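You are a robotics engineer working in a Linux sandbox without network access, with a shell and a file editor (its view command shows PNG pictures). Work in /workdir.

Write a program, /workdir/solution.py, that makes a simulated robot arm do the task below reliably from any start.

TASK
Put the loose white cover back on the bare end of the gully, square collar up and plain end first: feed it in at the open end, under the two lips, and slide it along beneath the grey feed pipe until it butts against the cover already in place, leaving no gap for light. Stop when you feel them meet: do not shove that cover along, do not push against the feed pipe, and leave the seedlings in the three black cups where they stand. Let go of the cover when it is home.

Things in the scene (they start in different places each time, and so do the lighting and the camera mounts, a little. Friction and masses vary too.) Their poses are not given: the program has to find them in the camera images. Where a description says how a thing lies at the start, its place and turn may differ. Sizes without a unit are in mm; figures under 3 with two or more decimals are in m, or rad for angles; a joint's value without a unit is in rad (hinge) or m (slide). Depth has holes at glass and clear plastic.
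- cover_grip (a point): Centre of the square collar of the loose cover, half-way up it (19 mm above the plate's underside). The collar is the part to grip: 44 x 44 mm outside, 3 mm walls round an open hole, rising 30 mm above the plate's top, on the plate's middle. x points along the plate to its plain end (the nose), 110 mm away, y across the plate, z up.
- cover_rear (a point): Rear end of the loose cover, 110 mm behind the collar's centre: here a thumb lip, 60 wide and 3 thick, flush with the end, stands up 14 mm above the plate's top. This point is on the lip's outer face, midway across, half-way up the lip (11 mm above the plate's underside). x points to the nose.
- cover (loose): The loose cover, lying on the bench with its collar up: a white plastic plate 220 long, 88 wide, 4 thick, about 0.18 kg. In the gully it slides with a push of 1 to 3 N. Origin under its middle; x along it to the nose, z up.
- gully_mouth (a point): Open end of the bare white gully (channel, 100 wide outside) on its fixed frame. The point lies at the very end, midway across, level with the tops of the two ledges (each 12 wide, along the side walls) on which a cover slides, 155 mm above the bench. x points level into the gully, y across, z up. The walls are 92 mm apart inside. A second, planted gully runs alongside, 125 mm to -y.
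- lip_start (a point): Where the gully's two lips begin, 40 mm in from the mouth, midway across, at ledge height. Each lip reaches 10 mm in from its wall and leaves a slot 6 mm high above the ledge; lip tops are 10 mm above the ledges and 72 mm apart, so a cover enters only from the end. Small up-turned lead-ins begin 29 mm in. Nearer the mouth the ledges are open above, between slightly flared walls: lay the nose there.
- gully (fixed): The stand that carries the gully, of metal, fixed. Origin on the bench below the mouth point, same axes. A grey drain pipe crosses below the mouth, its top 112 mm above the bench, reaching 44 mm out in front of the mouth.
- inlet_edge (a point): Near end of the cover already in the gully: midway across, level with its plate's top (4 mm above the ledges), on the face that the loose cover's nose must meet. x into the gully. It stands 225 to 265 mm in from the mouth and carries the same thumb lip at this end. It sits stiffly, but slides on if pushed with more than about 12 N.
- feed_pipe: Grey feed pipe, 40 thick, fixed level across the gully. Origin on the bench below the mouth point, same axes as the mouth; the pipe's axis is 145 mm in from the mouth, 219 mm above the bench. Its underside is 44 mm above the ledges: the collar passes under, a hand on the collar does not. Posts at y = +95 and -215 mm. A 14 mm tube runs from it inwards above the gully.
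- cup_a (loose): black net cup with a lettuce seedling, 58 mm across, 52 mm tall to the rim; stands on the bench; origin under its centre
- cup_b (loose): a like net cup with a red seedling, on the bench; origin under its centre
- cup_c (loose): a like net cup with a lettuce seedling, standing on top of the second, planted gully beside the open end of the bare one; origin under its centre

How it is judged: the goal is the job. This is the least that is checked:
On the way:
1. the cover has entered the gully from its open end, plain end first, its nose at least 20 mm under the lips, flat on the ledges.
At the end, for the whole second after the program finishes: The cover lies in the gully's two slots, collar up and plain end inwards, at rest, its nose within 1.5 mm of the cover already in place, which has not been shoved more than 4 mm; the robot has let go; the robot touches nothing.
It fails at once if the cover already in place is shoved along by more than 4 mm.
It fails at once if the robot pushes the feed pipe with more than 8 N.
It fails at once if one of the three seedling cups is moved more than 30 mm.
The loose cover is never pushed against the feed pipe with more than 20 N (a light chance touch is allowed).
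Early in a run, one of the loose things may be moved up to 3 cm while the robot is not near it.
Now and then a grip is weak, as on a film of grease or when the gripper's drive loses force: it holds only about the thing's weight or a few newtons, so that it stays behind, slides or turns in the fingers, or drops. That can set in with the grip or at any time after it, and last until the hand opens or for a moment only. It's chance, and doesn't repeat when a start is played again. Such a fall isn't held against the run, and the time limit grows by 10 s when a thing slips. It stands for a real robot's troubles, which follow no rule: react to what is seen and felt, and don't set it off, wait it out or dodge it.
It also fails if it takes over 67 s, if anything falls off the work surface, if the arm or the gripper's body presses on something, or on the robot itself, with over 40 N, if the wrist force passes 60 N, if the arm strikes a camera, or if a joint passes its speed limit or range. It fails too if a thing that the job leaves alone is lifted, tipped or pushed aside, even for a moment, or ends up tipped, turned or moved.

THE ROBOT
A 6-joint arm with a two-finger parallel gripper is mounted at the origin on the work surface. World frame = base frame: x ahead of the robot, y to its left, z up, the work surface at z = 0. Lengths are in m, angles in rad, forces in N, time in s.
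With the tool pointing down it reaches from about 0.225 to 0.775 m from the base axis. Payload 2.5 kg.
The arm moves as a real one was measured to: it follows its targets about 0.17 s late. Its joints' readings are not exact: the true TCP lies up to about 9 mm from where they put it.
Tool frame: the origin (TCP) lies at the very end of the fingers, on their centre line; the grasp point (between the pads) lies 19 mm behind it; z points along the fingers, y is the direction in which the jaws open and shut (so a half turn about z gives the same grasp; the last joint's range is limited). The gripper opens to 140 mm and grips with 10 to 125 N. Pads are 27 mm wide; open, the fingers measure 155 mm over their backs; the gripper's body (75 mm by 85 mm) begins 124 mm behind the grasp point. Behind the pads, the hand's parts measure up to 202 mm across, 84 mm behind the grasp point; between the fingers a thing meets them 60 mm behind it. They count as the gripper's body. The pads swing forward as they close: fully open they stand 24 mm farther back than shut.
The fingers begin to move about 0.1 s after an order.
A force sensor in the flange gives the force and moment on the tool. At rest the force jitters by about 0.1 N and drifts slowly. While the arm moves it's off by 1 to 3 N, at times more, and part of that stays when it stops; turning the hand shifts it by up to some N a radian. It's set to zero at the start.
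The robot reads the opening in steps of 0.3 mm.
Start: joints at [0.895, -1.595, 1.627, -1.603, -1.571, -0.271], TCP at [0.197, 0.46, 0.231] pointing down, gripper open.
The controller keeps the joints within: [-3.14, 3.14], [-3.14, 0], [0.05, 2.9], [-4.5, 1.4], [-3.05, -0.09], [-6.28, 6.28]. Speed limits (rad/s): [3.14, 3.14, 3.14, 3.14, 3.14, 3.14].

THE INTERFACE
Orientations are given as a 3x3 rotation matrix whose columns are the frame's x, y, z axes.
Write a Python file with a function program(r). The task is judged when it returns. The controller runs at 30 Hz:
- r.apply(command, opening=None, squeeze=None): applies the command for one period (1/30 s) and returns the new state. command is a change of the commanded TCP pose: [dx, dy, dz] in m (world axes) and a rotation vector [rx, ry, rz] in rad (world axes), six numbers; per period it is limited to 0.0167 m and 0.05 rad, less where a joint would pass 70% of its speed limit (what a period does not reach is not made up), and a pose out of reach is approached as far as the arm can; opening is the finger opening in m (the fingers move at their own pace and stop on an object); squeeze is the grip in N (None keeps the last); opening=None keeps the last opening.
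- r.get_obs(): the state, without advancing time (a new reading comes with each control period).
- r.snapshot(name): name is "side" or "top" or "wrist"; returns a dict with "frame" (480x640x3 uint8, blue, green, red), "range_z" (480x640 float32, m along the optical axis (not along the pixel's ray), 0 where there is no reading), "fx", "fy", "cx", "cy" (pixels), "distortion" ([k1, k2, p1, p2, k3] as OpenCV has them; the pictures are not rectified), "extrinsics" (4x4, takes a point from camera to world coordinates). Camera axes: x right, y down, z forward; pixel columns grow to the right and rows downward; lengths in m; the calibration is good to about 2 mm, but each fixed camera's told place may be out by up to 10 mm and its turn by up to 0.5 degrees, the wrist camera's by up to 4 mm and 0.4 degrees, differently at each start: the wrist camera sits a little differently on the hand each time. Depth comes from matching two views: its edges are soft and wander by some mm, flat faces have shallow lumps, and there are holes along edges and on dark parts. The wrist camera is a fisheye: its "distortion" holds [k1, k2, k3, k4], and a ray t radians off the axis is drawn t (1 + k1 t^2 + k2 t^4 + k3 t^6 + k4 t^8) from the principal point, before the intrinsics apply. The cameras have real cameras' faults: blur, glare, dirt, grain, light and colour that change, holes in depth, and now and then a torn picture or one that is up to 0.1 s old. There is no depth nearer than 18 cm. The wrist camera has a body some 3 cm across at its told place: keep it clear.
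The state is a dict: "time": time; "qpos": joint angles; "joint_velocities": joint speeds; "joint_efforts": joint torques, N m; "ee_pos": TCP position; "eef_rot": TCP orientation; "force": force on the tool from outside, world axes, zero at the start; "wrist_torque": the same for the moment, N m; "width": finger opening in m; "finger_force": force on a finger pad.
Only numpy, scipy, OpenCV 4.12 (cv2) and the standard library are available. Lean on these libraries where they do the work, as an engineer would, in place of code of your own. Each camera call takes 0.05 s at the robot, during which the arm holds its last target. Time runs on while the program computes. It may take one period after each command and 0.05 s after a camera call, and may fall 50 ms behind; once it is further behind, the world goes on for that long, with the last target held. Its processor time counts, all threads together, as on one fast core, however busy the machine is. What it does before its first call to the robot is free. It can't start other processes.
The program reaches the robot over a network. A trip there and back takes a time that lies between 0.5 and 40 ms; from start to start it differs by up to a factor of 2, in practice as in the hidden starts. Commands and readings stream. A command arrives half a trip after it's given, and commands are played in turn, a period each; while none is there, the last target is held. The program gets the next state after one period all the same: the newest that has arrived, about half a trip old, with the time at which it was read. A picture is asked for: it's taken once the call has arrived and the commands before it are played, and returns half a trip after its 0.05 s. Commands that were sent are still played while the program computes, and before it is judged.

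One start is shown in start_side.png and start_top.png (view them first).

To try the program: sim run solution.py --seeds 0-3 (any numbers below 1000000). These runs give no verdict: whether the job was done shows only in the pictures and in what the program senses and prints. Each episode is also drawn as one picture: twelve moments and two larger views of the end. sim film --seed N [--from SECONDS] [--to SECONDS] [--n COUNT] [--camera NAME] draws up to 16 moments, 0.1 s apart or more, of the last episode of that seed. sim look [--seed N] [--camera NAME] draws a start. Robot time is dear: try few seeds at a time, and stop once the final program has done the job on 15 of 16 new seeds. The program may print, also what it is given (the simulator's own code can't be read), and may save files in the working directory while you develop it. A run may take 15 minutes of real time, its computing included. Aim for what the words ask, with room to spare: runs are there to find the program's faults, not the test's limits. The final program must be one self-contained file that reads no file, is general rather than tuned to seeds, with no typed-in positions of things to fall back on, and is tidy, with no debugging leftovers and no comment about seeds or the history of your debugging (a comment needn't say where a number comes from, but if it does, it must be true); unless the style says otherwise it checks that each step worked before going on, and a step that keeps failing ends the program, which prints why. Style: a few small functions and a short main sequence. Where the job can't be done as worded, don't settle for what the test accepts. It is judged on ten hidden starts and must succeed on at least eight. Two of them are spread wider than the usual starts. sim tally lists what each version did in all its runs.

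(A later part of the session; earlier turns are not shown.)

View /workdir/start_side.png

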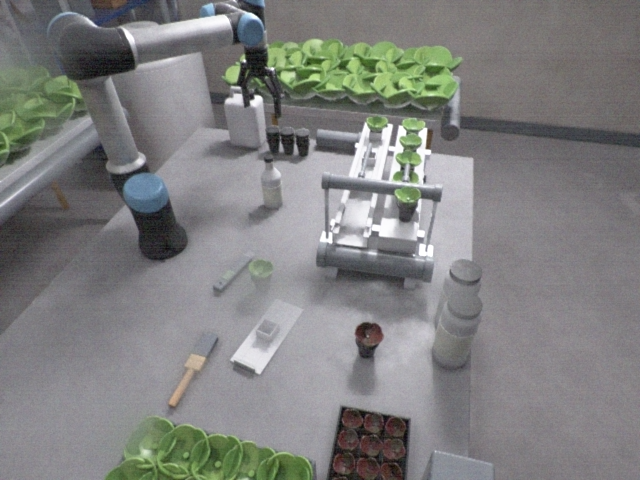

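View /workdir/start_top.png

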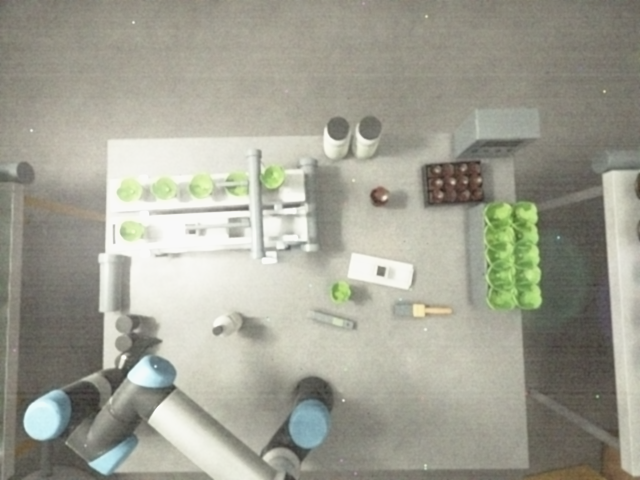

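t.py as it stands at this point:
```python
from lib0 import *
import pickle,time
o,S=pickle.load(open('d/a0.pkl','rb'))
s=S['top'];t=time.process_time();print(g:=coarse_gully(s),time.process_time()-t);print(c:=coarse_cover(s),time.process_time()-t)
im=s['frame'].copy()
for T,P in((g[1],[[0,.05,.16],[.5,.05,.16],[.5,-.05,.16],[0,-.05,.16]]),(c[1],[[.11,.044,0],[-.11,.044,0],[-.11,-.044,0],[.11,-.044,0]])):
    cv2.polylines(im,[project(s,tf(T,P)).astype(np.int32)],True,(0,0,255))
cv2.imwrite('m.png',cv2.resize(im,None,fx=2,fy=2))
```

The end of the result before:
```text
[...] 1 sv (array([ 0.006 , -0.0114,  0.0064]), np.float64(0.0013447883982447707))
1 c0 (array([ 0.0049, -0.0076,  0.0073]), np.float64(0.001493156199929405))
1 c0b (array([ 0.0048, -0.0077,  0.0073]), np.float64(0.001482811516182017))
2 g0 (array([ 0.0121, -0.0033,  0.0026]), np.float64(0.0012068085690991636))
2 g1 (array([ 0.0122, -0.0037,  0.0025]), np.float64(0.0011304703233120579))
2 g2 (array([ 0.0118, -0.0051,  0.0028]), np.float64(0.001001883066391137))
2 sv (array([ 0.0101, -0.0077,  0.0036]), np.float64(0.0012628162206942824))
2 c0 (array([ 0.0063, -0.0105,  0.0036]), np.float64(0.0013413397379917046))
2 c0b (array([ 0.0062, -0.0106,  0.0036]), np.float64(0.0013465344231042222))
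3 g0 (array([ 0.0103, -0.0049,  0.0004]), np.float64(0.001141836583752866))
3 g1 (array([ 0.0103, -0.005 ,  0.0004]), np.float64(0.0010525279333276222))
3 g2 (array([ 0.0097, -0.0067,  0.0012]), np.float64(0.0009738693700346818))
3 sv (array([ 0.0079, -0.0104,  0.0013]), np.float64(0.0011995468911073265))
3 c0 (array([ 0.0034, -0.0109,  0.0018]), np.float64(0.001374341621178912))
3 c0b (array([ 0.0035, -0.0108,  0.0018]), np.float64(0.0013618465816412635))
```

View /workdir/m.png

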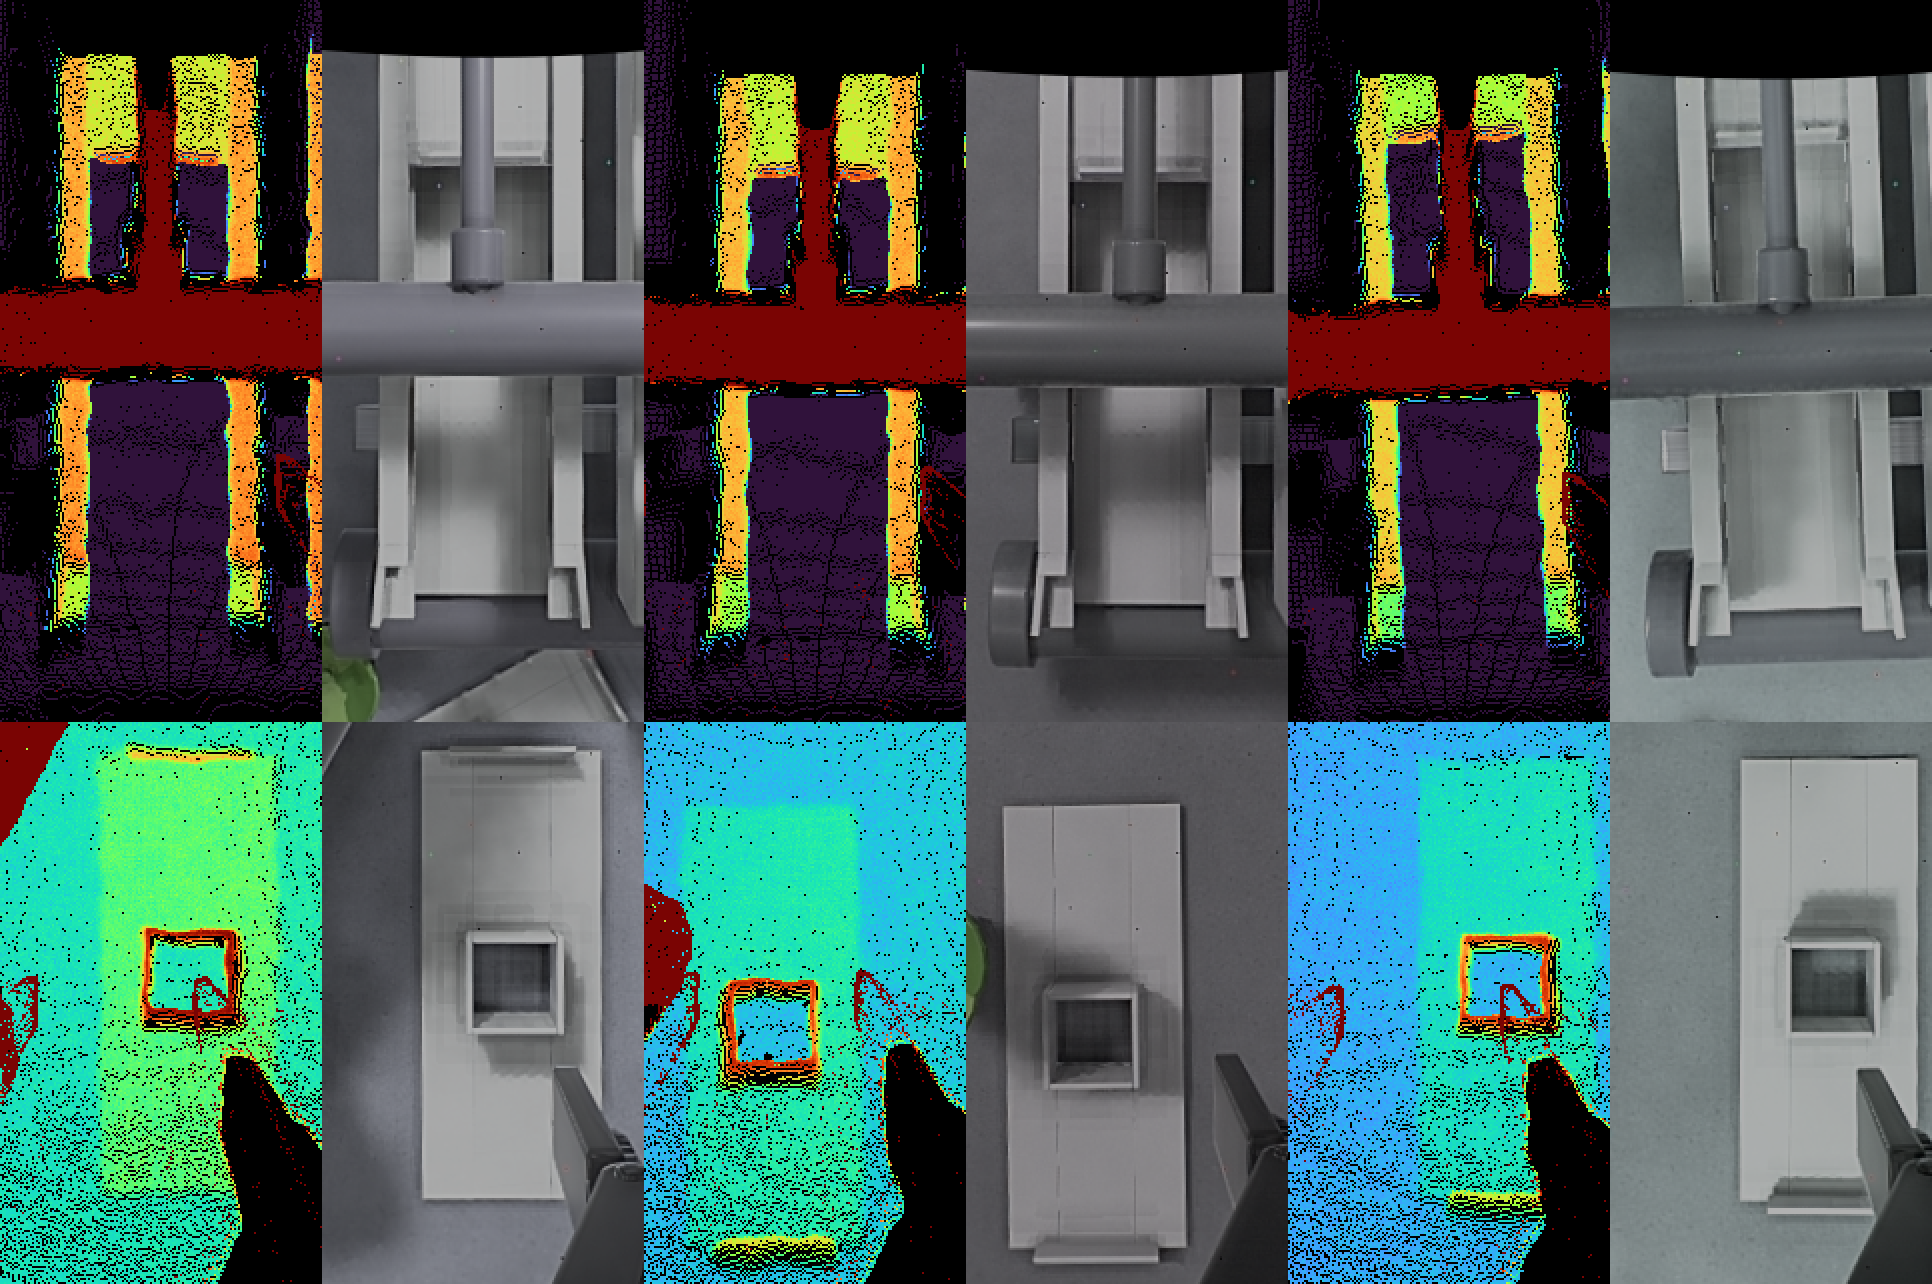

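```bash
cd /workdir; cat > vis.py <<'E'
"""Slide the loose cover into the gully until it meets the cover already in place.

The cover is carried by its collar, fed under the lips, let go short of the feed pipe
and pushed home by its thumb lip. Poses are 4x4 matrices with z up, in metres: the
gully's at its mouth, the cover's under its middle, the hand's at the fingertips.
"""
from collections import namedtuple
from functools import lru_cache

import cv2
import numpy as np
from scipy.ndimage import gaussian_filter1d, map_coordinates
from scipy.optimize import least_squares
from scipy.spatial.transform import Rotation

inv, norm = np.linalg.inv, np.linalg.norm

RATE = 30
LEDGE_HEIGHT = 0.155
HALF_LENGTH, HALF_WIDTH = 0.110, 0.044
COLLAR = 0.044
HALF_PAD = 0.0135


class Failed(Exception):
    """A step did not work; the message says why."""


# ---------------------------------------------------------------- geometry and models

def pose(x=0.0, y=0.0, z=0.0, yaw=0.0, pitch=0.0, roll=0.0):
    matrix = np.eye(4)
    matrix[:3, :3] = Rotation.from_euler("ZYX", [yaw, pitch, roll]).as_matrix()
    matrix[:3, 3] = x, y, z
    return matrix


def coords(matrix):
    """The six numbers that pose() takes."""
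    return np.r_[matrix[:3, 3], Rotation.from_matrix(matrix[:3, :3]).as_euler("ZYX")]


def transform(matrix, points):
    return points @ matrix[:3, :3].T + matrix[:3, 3]


def box(x, y, x0, x1, y0, y1):
    return (x >= x0) & (x <= x1) & (y >= y0) & (y <= y1)


def gully_parts(x, y):
    """Seen from above, as (region, lowest z, highest z): lips, feed pipe, floor and drain, surround."""
    open_above = abs(x - 0.145) > 0.025
    return [(box(x, abs(y), 0.045, 0.30, 0.038, 0.048) & open_above, -0.012, 0.032),
            (box(x, y, 0.127, 0.163, -0.225, 0.105), 0.055, 0.105),
            (box(x, y, 0, 0.122, -0.03, 0.03) | box(x, y, -0.04, -0.004, -0.19, 0.06), -0.075, -0.02),
            (box(x, y, 0.02, 0.30, 0.054, 0.075) & open_above | box(x, y, -0.07, -0.05, -0.19, 0.06), -0.3, -0.02)]


def cover_parts(x, y):
    """Seen from above, as (region, lowest z, highest z): plate, collar, thumb lip, hole and surround."""
    ring = np.maximum(abs(x), abs(y))
    surround = box(x, abs(y), -0.11, 0.125, 0, 0.058) & ~box(x, abs(y), -0.11, 0.113, 0, 0.047)
    return [(box(x, abs(y), -0.098, 0.107, 0, 0.034) & (ring > 0.028), 0.002, 0.008),
            ((ring > 0.017) & (ring < 0.0235), 0.014, 0.045),
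            (box(x, abs(y), -0.112, -0.105, 0, 0.028), 0.008, 0.025),
            (surround | (ring < 0.014), -0.3, 0.002)]


# face: height of the first part, which is flat; sides: (from x, to x, half width) of its outline.
Model = namedtuple("Model", "parts face sides radius top")
GULLY = Model(gully_parts, face=0.010, sides=(0.045, 0.30, 0.050), radius=0.31, top=0.12)
COVER = Model(cover_parts, face=0.004, sides=(-0.105, 0.105, HALF_WIDTH), radius=0.14, top=0.045)


# ---------------------------------------------------------------- vision

def lens(shot):
    return shot["fx"], shot["fy"], shot["cx"], shot["cy"], tuple(shot["distortion"])


def camera_matrix(fx, fy, cx, cy):
    return np.array([[fx, 0, cx], [0, fy, cy], [0, 0, 1]])


@lru_cache
def pixel_rays(fx, fy, cx, cy, distortion):
    pixels = np.dstack(np.meshgrid(np.arange(640.0), np.arange(480.0))).reshape(-1, 1, 2)
    undistort = cv2.fisheye.undistortPoints if len(distortion) == 4 else cv2.undistortPoints
    rays = undistort(pixels, camera_matrix(fx, fy, cx, cy), np.array(distortion))
    return np.dstack([rays.reshape(480, 640, 2), np.ones((480, 640))])


def cloud(shot):
    """World points of all pixels that have depth."""
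    depth = cv2.medianBlur(shot["range_z"], 3)
    return transform(shot["extrinsics"], (pixel_rays(*lens(shot)) * depth[..., None])[depth > 0])


def sample(shot, image, points):
    """Values of a camera's image at world points; NaN outside the picture."""
    *intrinsics, distortion = lens(shot)
    project = cv2.fisheye.projectPoints if len(distortion) == 4 else cv2.projectPoints
    local = transform(inv(shot["extrinsics"]), points).reshape(-1, 1, 3)
    pixels = project(local, np.zeros(3), np.zeros(3), camera_matrix(*intrinsics), np.array(distortion))[0]
    return map_coordinates(image, pixels[:, 0, ::-1].T, order=1, cval=np.nan).reshape(points.shape[:-1])


def whiteness(shot):
    return np.log(shot["frame"].min(axis=2) + np.float32(10))


def grid(radius, cell):
    n = round(radius / cell)
    return np.mgrid[-n:n + 1, -n:n + 1] * cell


def height_map(points, radius, cell):
    """Highest point in each cell of grid(radius, cell); NaN where there is none."""
    n = round(radius / cell)
    points = points[abs(points[:, :2]).max(axis=1) < n * cell]
    heights = np.full((2 * n + 1, 2 * n + 1), np.nan)
    np.fmax.at(heights, tuple(np.rint(points[:, :2].T / cell).astype(int) + n), points[:, 2])
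    return heights


def best_match(layers, regions, radius, cell, yaws):
    """Shift and turn of regions(x, y) that gives each its highest mean on its own map layer."""
    image, (x, y), found = np.dstack(layers).astype(np.float32), grid(radius, cell), []
    for yaw in yaws:
        masks = np.dstack(regions(x * np.cos(yaw) + y * np.sin(yaw), y * np.cos(yaw) - x * np.sin(yaw)))
        scores = cv2.matchTemplate(image, np.float32(masks / masks.sum(axis=(0, 1))), cv2.TM_CCORR)
        _, score, _, (column, row) = cv2.minMaxLoc(scores)
        found.append((score / len(layers), (row - len(scores) // 2) * cell, (column - len(scores) // 2) * cell, 0, yaw))
    score, *place = max(found)
    return pose(*place), score


def match_heights(points, guess, model, reach, cell, yaws=(0.0,)):
    """Best place of the model in the guess's plane, and its score (1: all parts seen as they should be)."""
    local = transform(inv(guess), points)
    heights = height_map(local[local[:, 2] < model.top], model.radius + reach, cell)
    layers = [2.0 * ((heights > low) & (heights < high)) - np.isfinite(heights)
              for _, low, high in model.parts(*np.zeros((2, 1)))]
    shift, score = best_match(layers, lambda x, y: [part[0] for part in model.parts(x, y)], model.radius, cell, yaws)
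    return guess @ shift, score


def fit_plane(points):
    """Pose of the plane on which most of the points lie."""
    if len(points) < 100:
        raise Failed("a surface is not where it was expected")
    x, y, z = points[::len(points) // 1000 + 1].T
    plane = [0, 0, np.median(z)]
    for loss in "soft_l1", "cauchy":
        plane = least_squares(lambda p: 1000 * (p[0] * x + p[1] * y + p[2] - z), plane, loss=loss).x
    return pose(z=plane[2], pitch=-np.arctan(plane[0]), roll=np.arctan(plane[1]))


def fit_face(points, guess, model, slack=0.02):
    """Correct the height and tilt of a guess from the model's flat face."""
    face = guess @ pose(z=model.face)
    local = transform(inv(face), points[::3])
    local = local[abs(local[:, 2]) < slack]
    return face @ fit_plane(local[model.parts(local[:, 0], local[:, 1])[0][0]]) @ pose(z=-model.face)


def fit_sides(shot, guess, model):
    """Correct the sideways place and turn of a guess from the two long edges in the colour picture."""
    start, end, half = model.sides
    step = 0.0002
    along, across = np.arange(start, end, 0.004), np.arange(-80, 81) * step
    strength = 0
    for side in 1, -1:
        x, y = np.meshgrid(along, side * half + across, indexing="ij")
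        strip = sample(shot, whiteness(shot), transform(guess, np.dstack([x, y, np.full_like(x, model.face)])))
        fall = np.nan_to_num(-side * gaussian_filter1d(strip, 3, axis=1, order=1))
        edge = np.maximum(fall, -0.5 * fall)
        strength = strength + edge / (edge.max(axis=1, keepdims=True) + 0.01)
    middle = np.average(along, weights=strength.max(axis=1) + 1e-9)
    shifts, yaws = np.meshgrid(np.arange(-25, 26) * step, np.radians(np.arange(-4, 4, 0.05)))
    offsets = shifts[..., None] + yaws[..., None] * (along - middle)
    columns = np.clip(np.rint((offsets - across[0]) / step).astype(int), 0, len(across) - 1)
    best = strength[np.arange(len(along)), columns].sum(axis=-1).argmax()
    return guess @ pose(middle, shifts.flat[best], yaw=yaws.flat[best]) @ pose(-middle)


def spot_gully(shot):
    """Rough pose of the gully in a fixed camera's picture."""
    below = pose(*shot["extrinsics"][:2, 3], LEDGE_HEIGHT)
    gully, score = match_heights(cloud(shot), below, GULLY, 0.45, 0.008, np.radians(np.arange(0, 360, 4)))
    print('spot',score)
    if score < 0.4:
        raise Failed("the top camera does not show the gully")
    return gully


def see_gully(shot, guess):
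    points = cloud(shot)
    gully, score = match_heights(points, guess, GULLY, 0.03, 0.002, np.radians(np.arange(-5, 6)))
    print('gully',score)
    return fit_face(points, fit_sides(shot, fit_face(points, gully, GULLY), GULLY), GULLY)


def spot_cover(shot):
    """Rough pose of the likeliest white plate on the bench in a fixed camera's picture; either end may lead."""
    def regions(x, y):
        plate = box(abs(x), abs(y), 0, HALF_LENGTH, 0, HALF_WIDTH)
        border = box(abs(x), abs(y), 0, HALF_LENGTH + 0.015, 0, HALF_WIDTH + 0.015)
        return [plate & (abs(x) > 0.03), border & ~plate]

    radius, cell = 0.9, 0.005
    x, y = grid(radius, cell)
    bench = np.dstack([x, y, np.zeros_like(x)])
    depth = sample(shot, cv2.medianBlur(shot["range_z"], 5), bench)
    bare = abs(depth - transform(inv(shot["extrinsics"]), bench)[..., 2]) < 0.04
    white = sample(shot, whiteness(shot), bench)
    white = np.where(bare, white, np.nanmedian(white[bare]))
    bright = bare * np.clip(white - cv2.medianBlur(np.uint8(white * 40), 49) / 40, 0, 0.25)
    return best_match([bright, -bright], regions, COVER.radius, cell, np.radians(np.arange(0, 180, 6)))[0]


def see_lying_cover(shot, near):
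    """Pose of the cover lying on the bench within 25 cm of a place, turned any way."""
    points = cloud(shot)
    bench = pose(*near[:2, 3])
    local = transform(inv(bench), points[::7])
    bench = bench @ fit_plane(local[(abs(local[:, 2]) < 0.025) & (norm(local, axis=1) < 0.3)])
    cover, score = match_heights(points, bench, COVER, 0.25, 0.003, np.radians(np.arange(0, 360, 4)))
    print('lying',score)
    return fit_sides(shot, fit_face(points, cover, COVER), COVER)
E
cat > t.py <<'E'
from vis import *
import pickle,time,lib0
np.set_printoptions(precision=1,suppress=True,linewidth=150)
def f(T): return coords(T)*[1e3,1e3,1e3,57.3,57.3,57.3]
def up(i): return i[::-1,::-1]
r1=[];r2=[]
def T(fn,*a):
    t=time.process_time();v=fn(*a);print('  ',fn.__name__,np.array2string(f(v),precision=2),round(time.process_time()-t,2));return v
for k in (1,2,3):
    L,S=pickle.load(open(f'd/b{k}.pkl','rb'))
    G=T(spot_gully,S['top'])
    for n in('g0','g1','g1b','g2'):
        G=T(see_gully,S[n],G)
        if n in('g0','g2'):
            X,Y=lib0.grid(-.05,.31,-.08,.08,.0005);im=lib0.ortho(S[n],G,X,Y,.01);im[::4,[60,260]]=0,0,255;im[[100,158],::4]=0,0,255;r1.append(up(im))
    T(spot_cover,S['side']);C=T(spot_cover,S['top'])
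    for n in('sv','c0'):
        c=T(see_lying_cover,S[n],C);X,Y=lib0.grid(-.14,.14,-.08,.08,.0005);im=lib0.ortho(S[n],c,X,Y,.004);im[::4,[72,248]]=0,0,255;im[[60,500],::4]=0,0,255;r2.append(up(im))
cv2.imwrite('m.png',np.vstack([np.hstack(r1),np.hstack(r2)]))
E
python3 t.py
```

View /workdir/m.png

```text
spot 0.9015992879867554
   spot_gully [ 592.74 -175.33  155.     92.01    0.      0.  ] 0.79
gully 0.6888729333877563
   see_gully [ 598.79 -179.18  161.88   92.96    0.55   -0.35] 0.57
gully 0.643778920173645
   see_gully [ 598.67 -179.17  161.76   93.01    0.55   -0.47] 0.54
gully 0.6403630971908569
   see_gully [ 598.6  -177.23  161.8    93.01    0.59   -0.32] 0.55
gully 0.3324097692966461
   see_gully [ 597.95 -179.33  161.22   92.96    0.64   -0.49] 0.54
   spot_cover [ 580. -320.    0.   30.    0.    0.] 0.53
   spot_cover [ 575. -330.    0.   30.    0.    0.] 0.42
lying 0.8727808594703674
   see_lying_cover [ 595.99 -335.99    6.62 -147.91   -0.15    0.46] 1.03
lying 0.838585615158081
   see_lying_cover [ 596.43 -333.69    6.88 -147.91   -0.03    0.5 ] 1.04
spot 0.933695912361145
   spot_gully [625.27  20.71 155.    88.01   0.     0.  ] 0.76
gully 0.695724368095398
   see_gully [626.48  18.63 159.26  86.86   0.1   -0.66] 0.53
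gully 0.6356484889984131
   see_gully [626.32  20.6  159.2   86.91   0.13  -0.69] 0.55
gully 0.6325259804725647
   see_gully [626.08  18.63 159.11  86.86   0.11  -0.77] 0.53
gully 0.3375082314014435
   see_gully [625.41  18.58 158.89  86.8    0.35  -0.65] 0.53
   spot_cover [ -85.   -320.      0.     96.01    0.      0.  ] 0.51
   spot_cover [ 450. -235.    0.   42.    0.    0.] 0.42
lying 0.5750069618225098
   see_lying_cover [ 428.84 -228.83    3.31   44.9    -0.03   -0.93] 1.05
lying 0.8779773712158203
   see_lying_cover [ 426.56 -232.58    3.05   44.8     0.14   -0.96] 1.04
spot 0.9087599515914917
   spot_gully [583.12  28.49 155.    84.01   0.     0.  ] 0.73
gully 0.7070091366767883
   see_gully [587.42  21.93 156.98  83.16   0.13  -0.72] 0.53
gully 0.6457687616348267
   see_gully [587.19  23.93 156.95  83.16   0.15  -0.75] 0.54
gully 0.651414692401886
   see_gully [586.99  21.96 157.06  83.16   0.19  -0.63] 0.55
gully 0.35677385330200195
   see_gully [586.06  22.03 156.4   83.25   0.22  -0.68] 0.53
   spot_cover [ 455. -350.    0.   24.    0.    0.] 0.51
   spot_cover [ 455. -345.    0.   24.    0.    0.] 0.41
lying 0.5198408365249634
   see_lying_cover [ 481.05 -363.83    3.46   23.95   -0.4    -1.16] 1.03
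lying 0.8210089206695557
   see_lying_cover [ 476.57 -364.28    2.06   23.85    0.02   -0.78] 1.04
```

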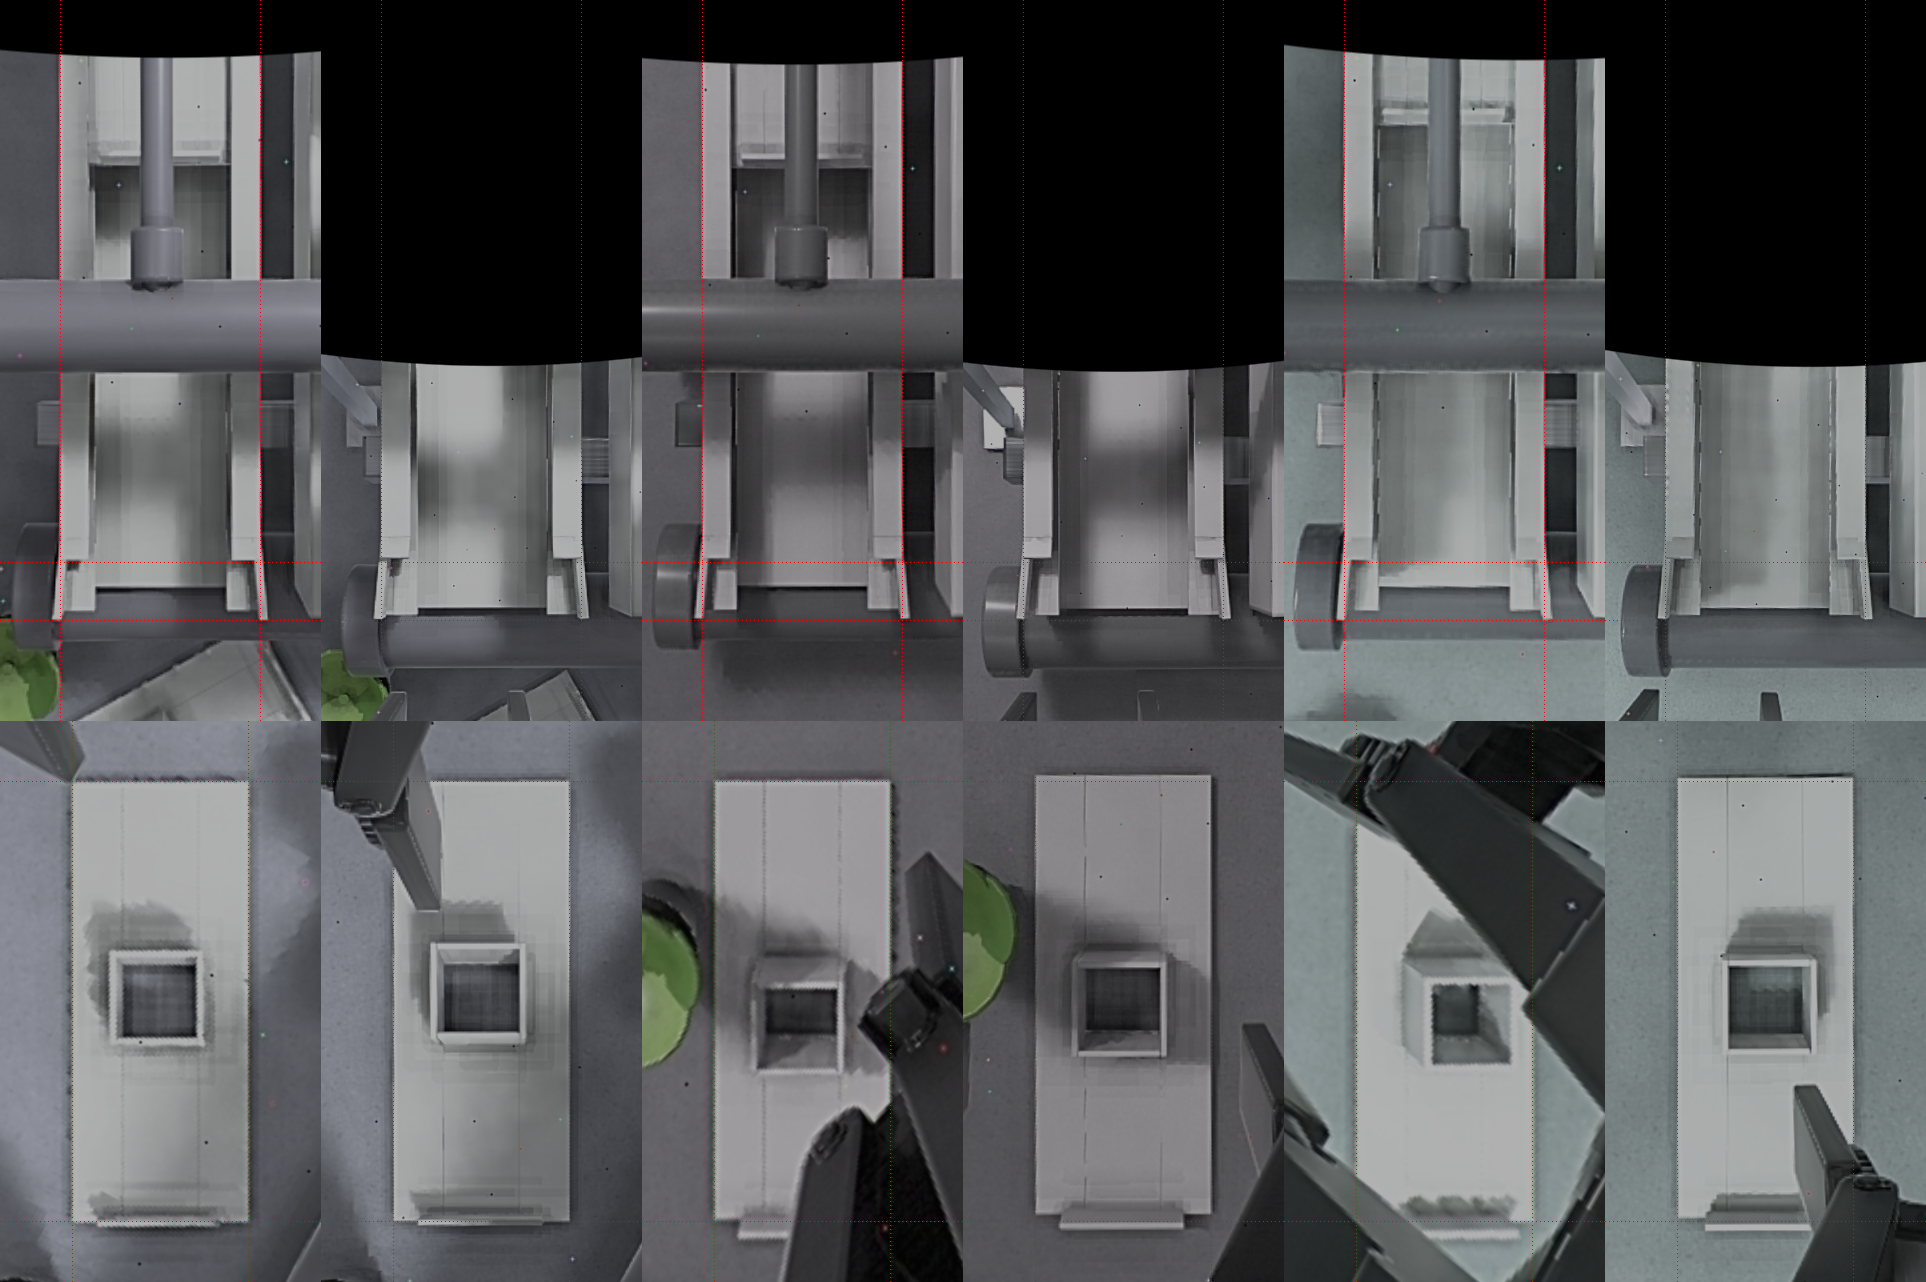

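```bash
cd /workdir; cat > mot.py <<'E'


def see_cover(shot, guess, sides=True):
    """Pose of the cover close to a guess, in the hand or in the gully."""
    points = cloud(shot)
    cover, score = match_heights(points, fit_face(points, guess, COVER), COVER, 0.04, 0.001)
    print('cover',round(score,2))
    cover = fit_face(points, cover, COVER)
    return fit_sides(shot, cover, COVER) if sides else cover


def see_inlet(shot, gully):
    """How far in from the mouth the cover already in place begins."""
    x, y, z = transform(inv(gully), cloud(shot)).T
    on_cover = box(x, abs(y), 0.21, 0.28, 0.016, 0.028) & (z > 0.009) & (z < 0.022)
    return np.median(x[on_cover]) - 0.0015


# ---------------------------------------------------------------- motion

class Arm:
    """The robot, driven by absolute hand poses."""

    def __init__(self, robot):
        self.robot, self.state = robot, robot.get_obs()
        self.target = self.hand
        self.start_yaw = coords(self.hand)[3]

    @property
    def hand(self):
        matrix = pose(*self.state["ee_pos"])
        matrix[:3, :3] = self.state["eef_rot"] @ np.diag([1, -1, -1])
        return matrix

    def look(self, camera="wrist"):
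        return self.robot.snapshot(camera)

    def step(self, target, opening=None):
        turn = Rotation.from_matrix(target[:3, :3] @ self.target[:3, :3].T).as_rotvec()
        self.state = self.robot.apply(np.r_[target[:3, 3] - self.target[:3, 3], turn], opening, SQUEEZE)
        self.target = target
        return self.state["force"]

    def wait(self, seconds, opening=None):
        """Hold still; returns the force at the end."""
        return np.mean([self.step(self.target, opening) for _ in range(round(seconds * RATE))][-3:], axis=0)

    def move(self, goal, speed=0.28, limit=20.0, settle=0.4, opening=None):
        """Smooth straight move that gives way and fails if the force changes by more than the limit."""
        start, end = coords(self.target), coords(goal)
        for place in start, end:
            place[3] = np.unwrap([self.start_yaw, place[3]])[1]
        distance, angle = norm((end - start)[:3]), norm((end - start)[3:])
        seconds = max(distance / speed, angle / 0.92, 1.8 * np.sqrt(distance), 0.2)
        resting = self.state["force"]
        for phase in np.linspace(0, np.pi, int(seconds * RATE) + 2)[1:]:
            force = self.step(pose(*start + (end - start) * (1 - np.cos(phase)) / 2), opening)
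            if norm(force - resting) > limit:
                raise Failed("the hand met resistance")
        if settle:
            self.wait(settle)


SQUEEZE = 50
GRIP_HEIGHT = 0.012
def f(T): return np.round(coords(T)*[1e3,1e3,1e3,57.3,57.3,57.3],2).tolist()

def program(r):
    arm = Arm(r)
    top = arm.look("top")
    gully, cover = spot_gully(top), spot_cover(top)
    arm.move(pose(z=0.09) @ arm.target, settle=0)
    over = gully @ pose(0.12, 0.016, 0.165)
    arm.move(over)
    shot = arm.look()
    gully0 = gully = see_gully(shot, gully)
    inlet = see_inlet(shot, gully)
    print(f(gully), inlet)
    arm.move(gully @ pose(-0.04, 0, 0.05), opening=0.07)
    shot = arm.look()
    gully = fit_sides(shot, fit_face(cloud(shot), gully, GULLY), GULLY)
    print(f(inv(gully0)@gully))
    arm.move(gully @ pose(-0.1, 0, 0.12), settle=0)
    arm.move(pose(*cover[:2, 3], 0.27, coords(gully)[3]) @ pose(-0.08))
    cover = see_lying_cover(arm.look(), cover)
    arm.move(cover @ pose(z=0.2), settle=0)
    arm.move(cover @ pose(z=0.07))
    c2 = see_cover(arm.look(), cover); print(f(inv(cover)@c2)); cover = c2
    arm.move(cover @ pose(z=GRIP_HEIGHT), 0.06, 10)
    arm.wait(0.9, opening=0)
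    held = inv(arm.hand) @ see_cover(arm.look(), cover); print('grip', f(held), arm.state['width'], arm.state['finger_force'])
    arm.move(pose(z=0.21) @ arm.target, 0.2, settle=0)
    arm.move(gully @ pose(-0.15, 0, 0.055) @ inv(held))
    for nose, z, speed in (0.015, 0.02, .1), (0.015, 0.001, .03), (0.035, .001, .03), (0.065, .001, .03), (.18, .001, .06):
        held = inv(arm.hand) @ see_cover(arm.look(), arm.hand @ held) if nose < .02 else held
        print('held', f(held), f(inv(arm.hand) @ see_cover(arm.look(), arm.hand @ held)), arm.state['time'], arm.state['force'].round(1))
        arm.move(gully @ pose(nose - HALF_LENGTH, 0, z) @ inv(held), speed, 15)
    cover = arm.hand @ held
    print(arm.state['force'].round(1))
    arm.wait(0.6, opening=0.056)
    arm.move(pose(z=0.05) @ arm.target, 0.1, settle=0)
    arm.move(gully @ pose(-0.06, 0, 0.07), opening=0)
    cover = see_cover(arm.look(), cover, False); print(f(inv(gully) @ cover))
    rear = (inv(gully) @ cover)[0, 3] - HALF_LENGTH
    x = rear - HALF_PAD - 0.012
    arm.move(gully @ pose(x, 0, 0.0), 0.1, 8)
    home = inlet - 2 * HALF_LENGTH - HALF_PAD
    x = home - 0.012
    arm.move(gully @ pose(x, 0, 0), 0.04, 9, settle=0)
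    F = []
    while x < home + 0.008:
        x += 0.004 / RATE
        F.append(-arm.step(gully @ pose(x)) @ gully[:3, 0])
        if len(F) > 10 and F[-1] > np.median(F) + 4: break
    print('stop', x - home, np.round(F, 1).tolist())
    arm.step(gully @ pose(x - 0.002))
    arm.move(gully @ pose(x - 0.015), settle=0)
    arm.move(gully @ pose(x - 0.015, 0, 0.13), settle=0)
    arm.move(over, opening=0.14)
    arm.wait(.5)
    arm.look()
E
cat > wrap.py <<'E'

import pickle as _p, os as _o
_program = program
class _R:
    def __init__(s, r): s.r=r; s.log=[]; s.shots=[]
    def get_obs(s): return s.r.get_obs()
    def apply(s, c, opening=None, squeeze=None):
        o=s.r.apply(c, opening, squeeze); s.log.append((c,opening,o)); return o
    def snapshot(s, n):
        v=s.r.snapshot(n); s.shots.append((n,s.r.get_obs(),v)); return v
def program(r):
    R=_R(r)
    try: _program(R)
    finally:
        k=len(_o.listdir('/workdir/d')); print('log',k,'t',r.get_obs()['time'])
        _p.dump((R.log,R.shots),open(f'/workdir/d/r{k}.pkl','wb'))
E
cat vis.py mot.py wrap.py > dev.py; sim run dev.py --seeds 3-4
```

```text
seed 3: ran (38.15 s, 2.72 s of it while the program computed)
  peaks (forces smoothed over 0.04 s; joint_speed as a share of its limit): {'wrist_N': 8.3, 'joint_speed': 0.45}
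  printed:
    spot 0.9015992879867554
    gully 0.6582203507423401
    [599.14, -179.16, 162.07, 93.01, 0.5, -0.36] 0.23048802546650093
    [-0.05, 1.36, -0.65, -0.1, 0.29, 0.07]
    lying 0.9113709926605225
    cover 0.7
    [-4.03, -0.99, 0.84, -0.05, 0.45, -0.04]
    cover 0.53
    grip [0.06, -0.29, -12.27, 0.15, 0.02, -0.02] 0.041697 51.7231410741806
    cover 0.36
    cover 0.36
    held [1.06, -0.3, -12.3, 0.3, 0.02, -0.03] [1.06, -0.29, -12.28, 0.2, 0.03, -0.04] 17.9333 [-0.6  0.  -2.7]
    cover 0.39
    cover 0.39
    held [1.06, -0.1, -12.25, 0.2, 0.04, -0.09] [1.06, -0.09, -12.38, 0.15, 0.02, -0.03] 19.2667 [-1.1 -0.1 -1.9]
    cover 0.39
    held [1.06, -0.1, -12.25, 0.2, 0.04, -0.09] [1.06, -0.09, -12.3, 0.15, 0.0, 0.04] 20.6 [-0.9  0.2 -2.3]
    cover 0.36
    held [1.06, -0.1, -12.25, 0.2, 0.04, -0.09] [1.06, -0.29, -12.25, 0.15, 0.02, -0.04] 21.8333 [-0.8 -0.4 -2. ]
    cover 0.37
    held [1.06, -0.1, -12.25, 0.2, 0.04, -0.09] [1.06, -0.09, -12.26, 0.15, 0.04, -0.02] 23.375 [-0.2 -0.1 -2.5]
    [-0.6 -2.1  0.2]
    cover 0.33
    [68.76, 0.95, -0.13, -0.01, -0.22, -0.16]
    stop 0.0027999999999999605 [3.2, 2.9, 3.1, 2.8, 3.0, 3.0, 2.6, 2.8, 2.9, 3.1, 3.1, 2.9, 2.9, 2.9, 3.2, 3.0, 3.0, 3.3, 2.9, 3.3, 2.9, 3.0, 3.5, 3.2, 3.1, 3.3, 3.2, 2.9, 2.5, 2.9, 3.1, 3.1, 3.1, 3.1, 3.3, 3.6, 3.3, 3.6, 3.4, 3.5, 3.2, 3.5, 3.4, 3.2, 3.0, 3.6, 3.7, 3.4, 3.1, 3.4, 3.3, 3.1, 3.5, 3.5, 3.7, 3.6, 3.5, 3.7, 3.8, 3.7, 3.8, 3.9, 3.7, 3.7, 3.7, 3.4, 3.1, 3.6, 3.2, 3.5, 3.5, 3.2, 3.5, 2.9, 3.2, 3.1, 2.9, 3.6, 3.5, 2.9, 3.3, 3.2, 3.3, 3.7, 3.3, 3.9, 3.7, 3.4, 3.7, 3.8, 3.5, 3.6, 3.1, 2.9, 3.4, 3.6, 3.5, 3.4, 3.1, 3.4, 3.2, 2.9, 2.8, 3.1, 4.0, 4.7, 5.8, 6.0, 6.6, 7.2, 7.9]
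    log 5 t 36.85
seed 4: ran (36.16 s, 2.76 s of it while the program computed)
  peaks (forces smoothed over 0.04 s; joint_speed as a share of its limit): {'wrist_N': 7.85, 'joint_speed': 0.48}
  printed:
    spot 0.9087599515914917
    gully 0.6742992401123047
    [587.85, 21.92, 157.34, 83.16, 0.12, -0.69] 0.2516965821440818
    [-0.03, 1.94, -0.92, -0.1, 0.19, -0.05]
    lying 0.8715122938156128
    cover 0.67
    [1.0, 0.83, 0.36, -0.05, -0.05, 0.27]
    cover 0.51
    grip [0.93, -0.08, -12.35, 0.1, 0.01, -0.03] 0.042036 51.30605936050415
    cover 0.33
    cover 0.33
    held [0.93, 0.11, -12.35, 0.2, -0.01, -0.07] [1.93, 0.12, -12.34, 0.15, 0.0, -0.06] 15.8833 [ 0.6 -1.6 -1.6]
    cover 0.36
    cover 0.38
    held [1.93, -0.08, -12.35, 0.15, -0.02, -0.09] [1.93, -0.07, -12.43, 0.1, -0.02, 0.01] 17.2167 [ 0.8 -0.9 -1.5]
    cover 0.37
    held [1.93, -0.08, -12.35, 0.15, -0.02, -0.09] [0.93, -0.09, -12.36, 0.25, 0.0, -0.06] 18.55 [ 1.3 -1.  -1.8]
    cover 0.34
    held [1.93, -0.08, -12.35, 0.15, -0.02, -0.09] [1.93, -0.07, -12.33, 0.1, -0.01, -0.02] 19.7833 [ 0.8 -0.6 -1.9]
    cover 0.34
    held [1.93, -0.08, -12.35, 0.15, -0.02, -0.09] [0.93, 0.11, -12.37, 0.25, -0.03, -0.06] 21.3583 [ 0.3 -0.8 -2. ]
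    [ 0.6 -2.1 -0.8]
    cover 0.38
    [68.86, 0.99, -0.01, -0.01, 0.01, -0.11]
    stop 0.0007999999999999327 [2.6, 2.4, 2.5, 2.7, 2.7, 3.4, 3.3, 3.6, 3.3, 3.1, 3.5, 2.7, 3.1, 3.5, 3.1, 3.8, 3.3, 3.6, 3.2, 3.4, 3.6, 3.7, 3.4, 3.8, 3.8, 3.7, 3.7, 3.4, 3.6, 3.6, 3.4, 3.4, 3.3, 3.2, 3.3, 3.0, 2.9, 3.5, 3.1, 2.8, 3.0, 3.2, 3.1, 3.1, 3.0, 3.0, 3.0, 2.7, 2.8, 3.4, 2.9, 3.1, 3.4, 2.8, 2.6, 2.6, 3.3, 3.0, 3.1, 2.8, 3.2, 3.1, 3.1, 3.4, 3.2, 3.5, 3.4, 3.6, 3.3, 3.3, 3.3, 3.3, 3.4, 3.6, 3.6, 3.8, 3.5, 3.7, 3.7, 3.3, 3.3, 3.6, 3.4, 3.8, 4.0, 3.8, 3.6, 3.6, 3.8, 3.7, 3.9, 5.1, 5.4, 6.7, 7.0, 7.5]
    log 4 t 34.8083
seed 3 drawn, picture: /workdir/pics/film_6_3.png
seed 4 drawn, picture: /workdir/pics/film_6_4.png
2 run
```

View /workdir/pics/film_6_3.png

```bash
cd /workdir; cat > sh.py <<'E'
import pickle,sys,cv2,numpy as np
L,S=pickle.load(open(f'd/r{sys.argv[1]}.pkl','rb'))
idx=[int(i) for i in sys.argv[2:]] or range(len(S))
I=[cv2.putText(S[i][2]['frame'].copy(),f"{i} t={S[i][1]['time']:.1f}",(5,25),0,.8,(0,255,255),2) for i in idx]
n=3 if len(I)<10 else 5
while len(I)%n:I.append(I[0]*0)
M=np.vstack([np.hstack(I[i:i+n]) for i in range(0,len(I),n)])
cv2.imwrite('m.png',cv2.resize(M,None,fx=3/n,fy=3/n,interpolation=cv2.INTER_AREA))
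E
python3 sh.py 5 1 2 3 4 6 8 10 -2 -1
```

View /workdir/m.png

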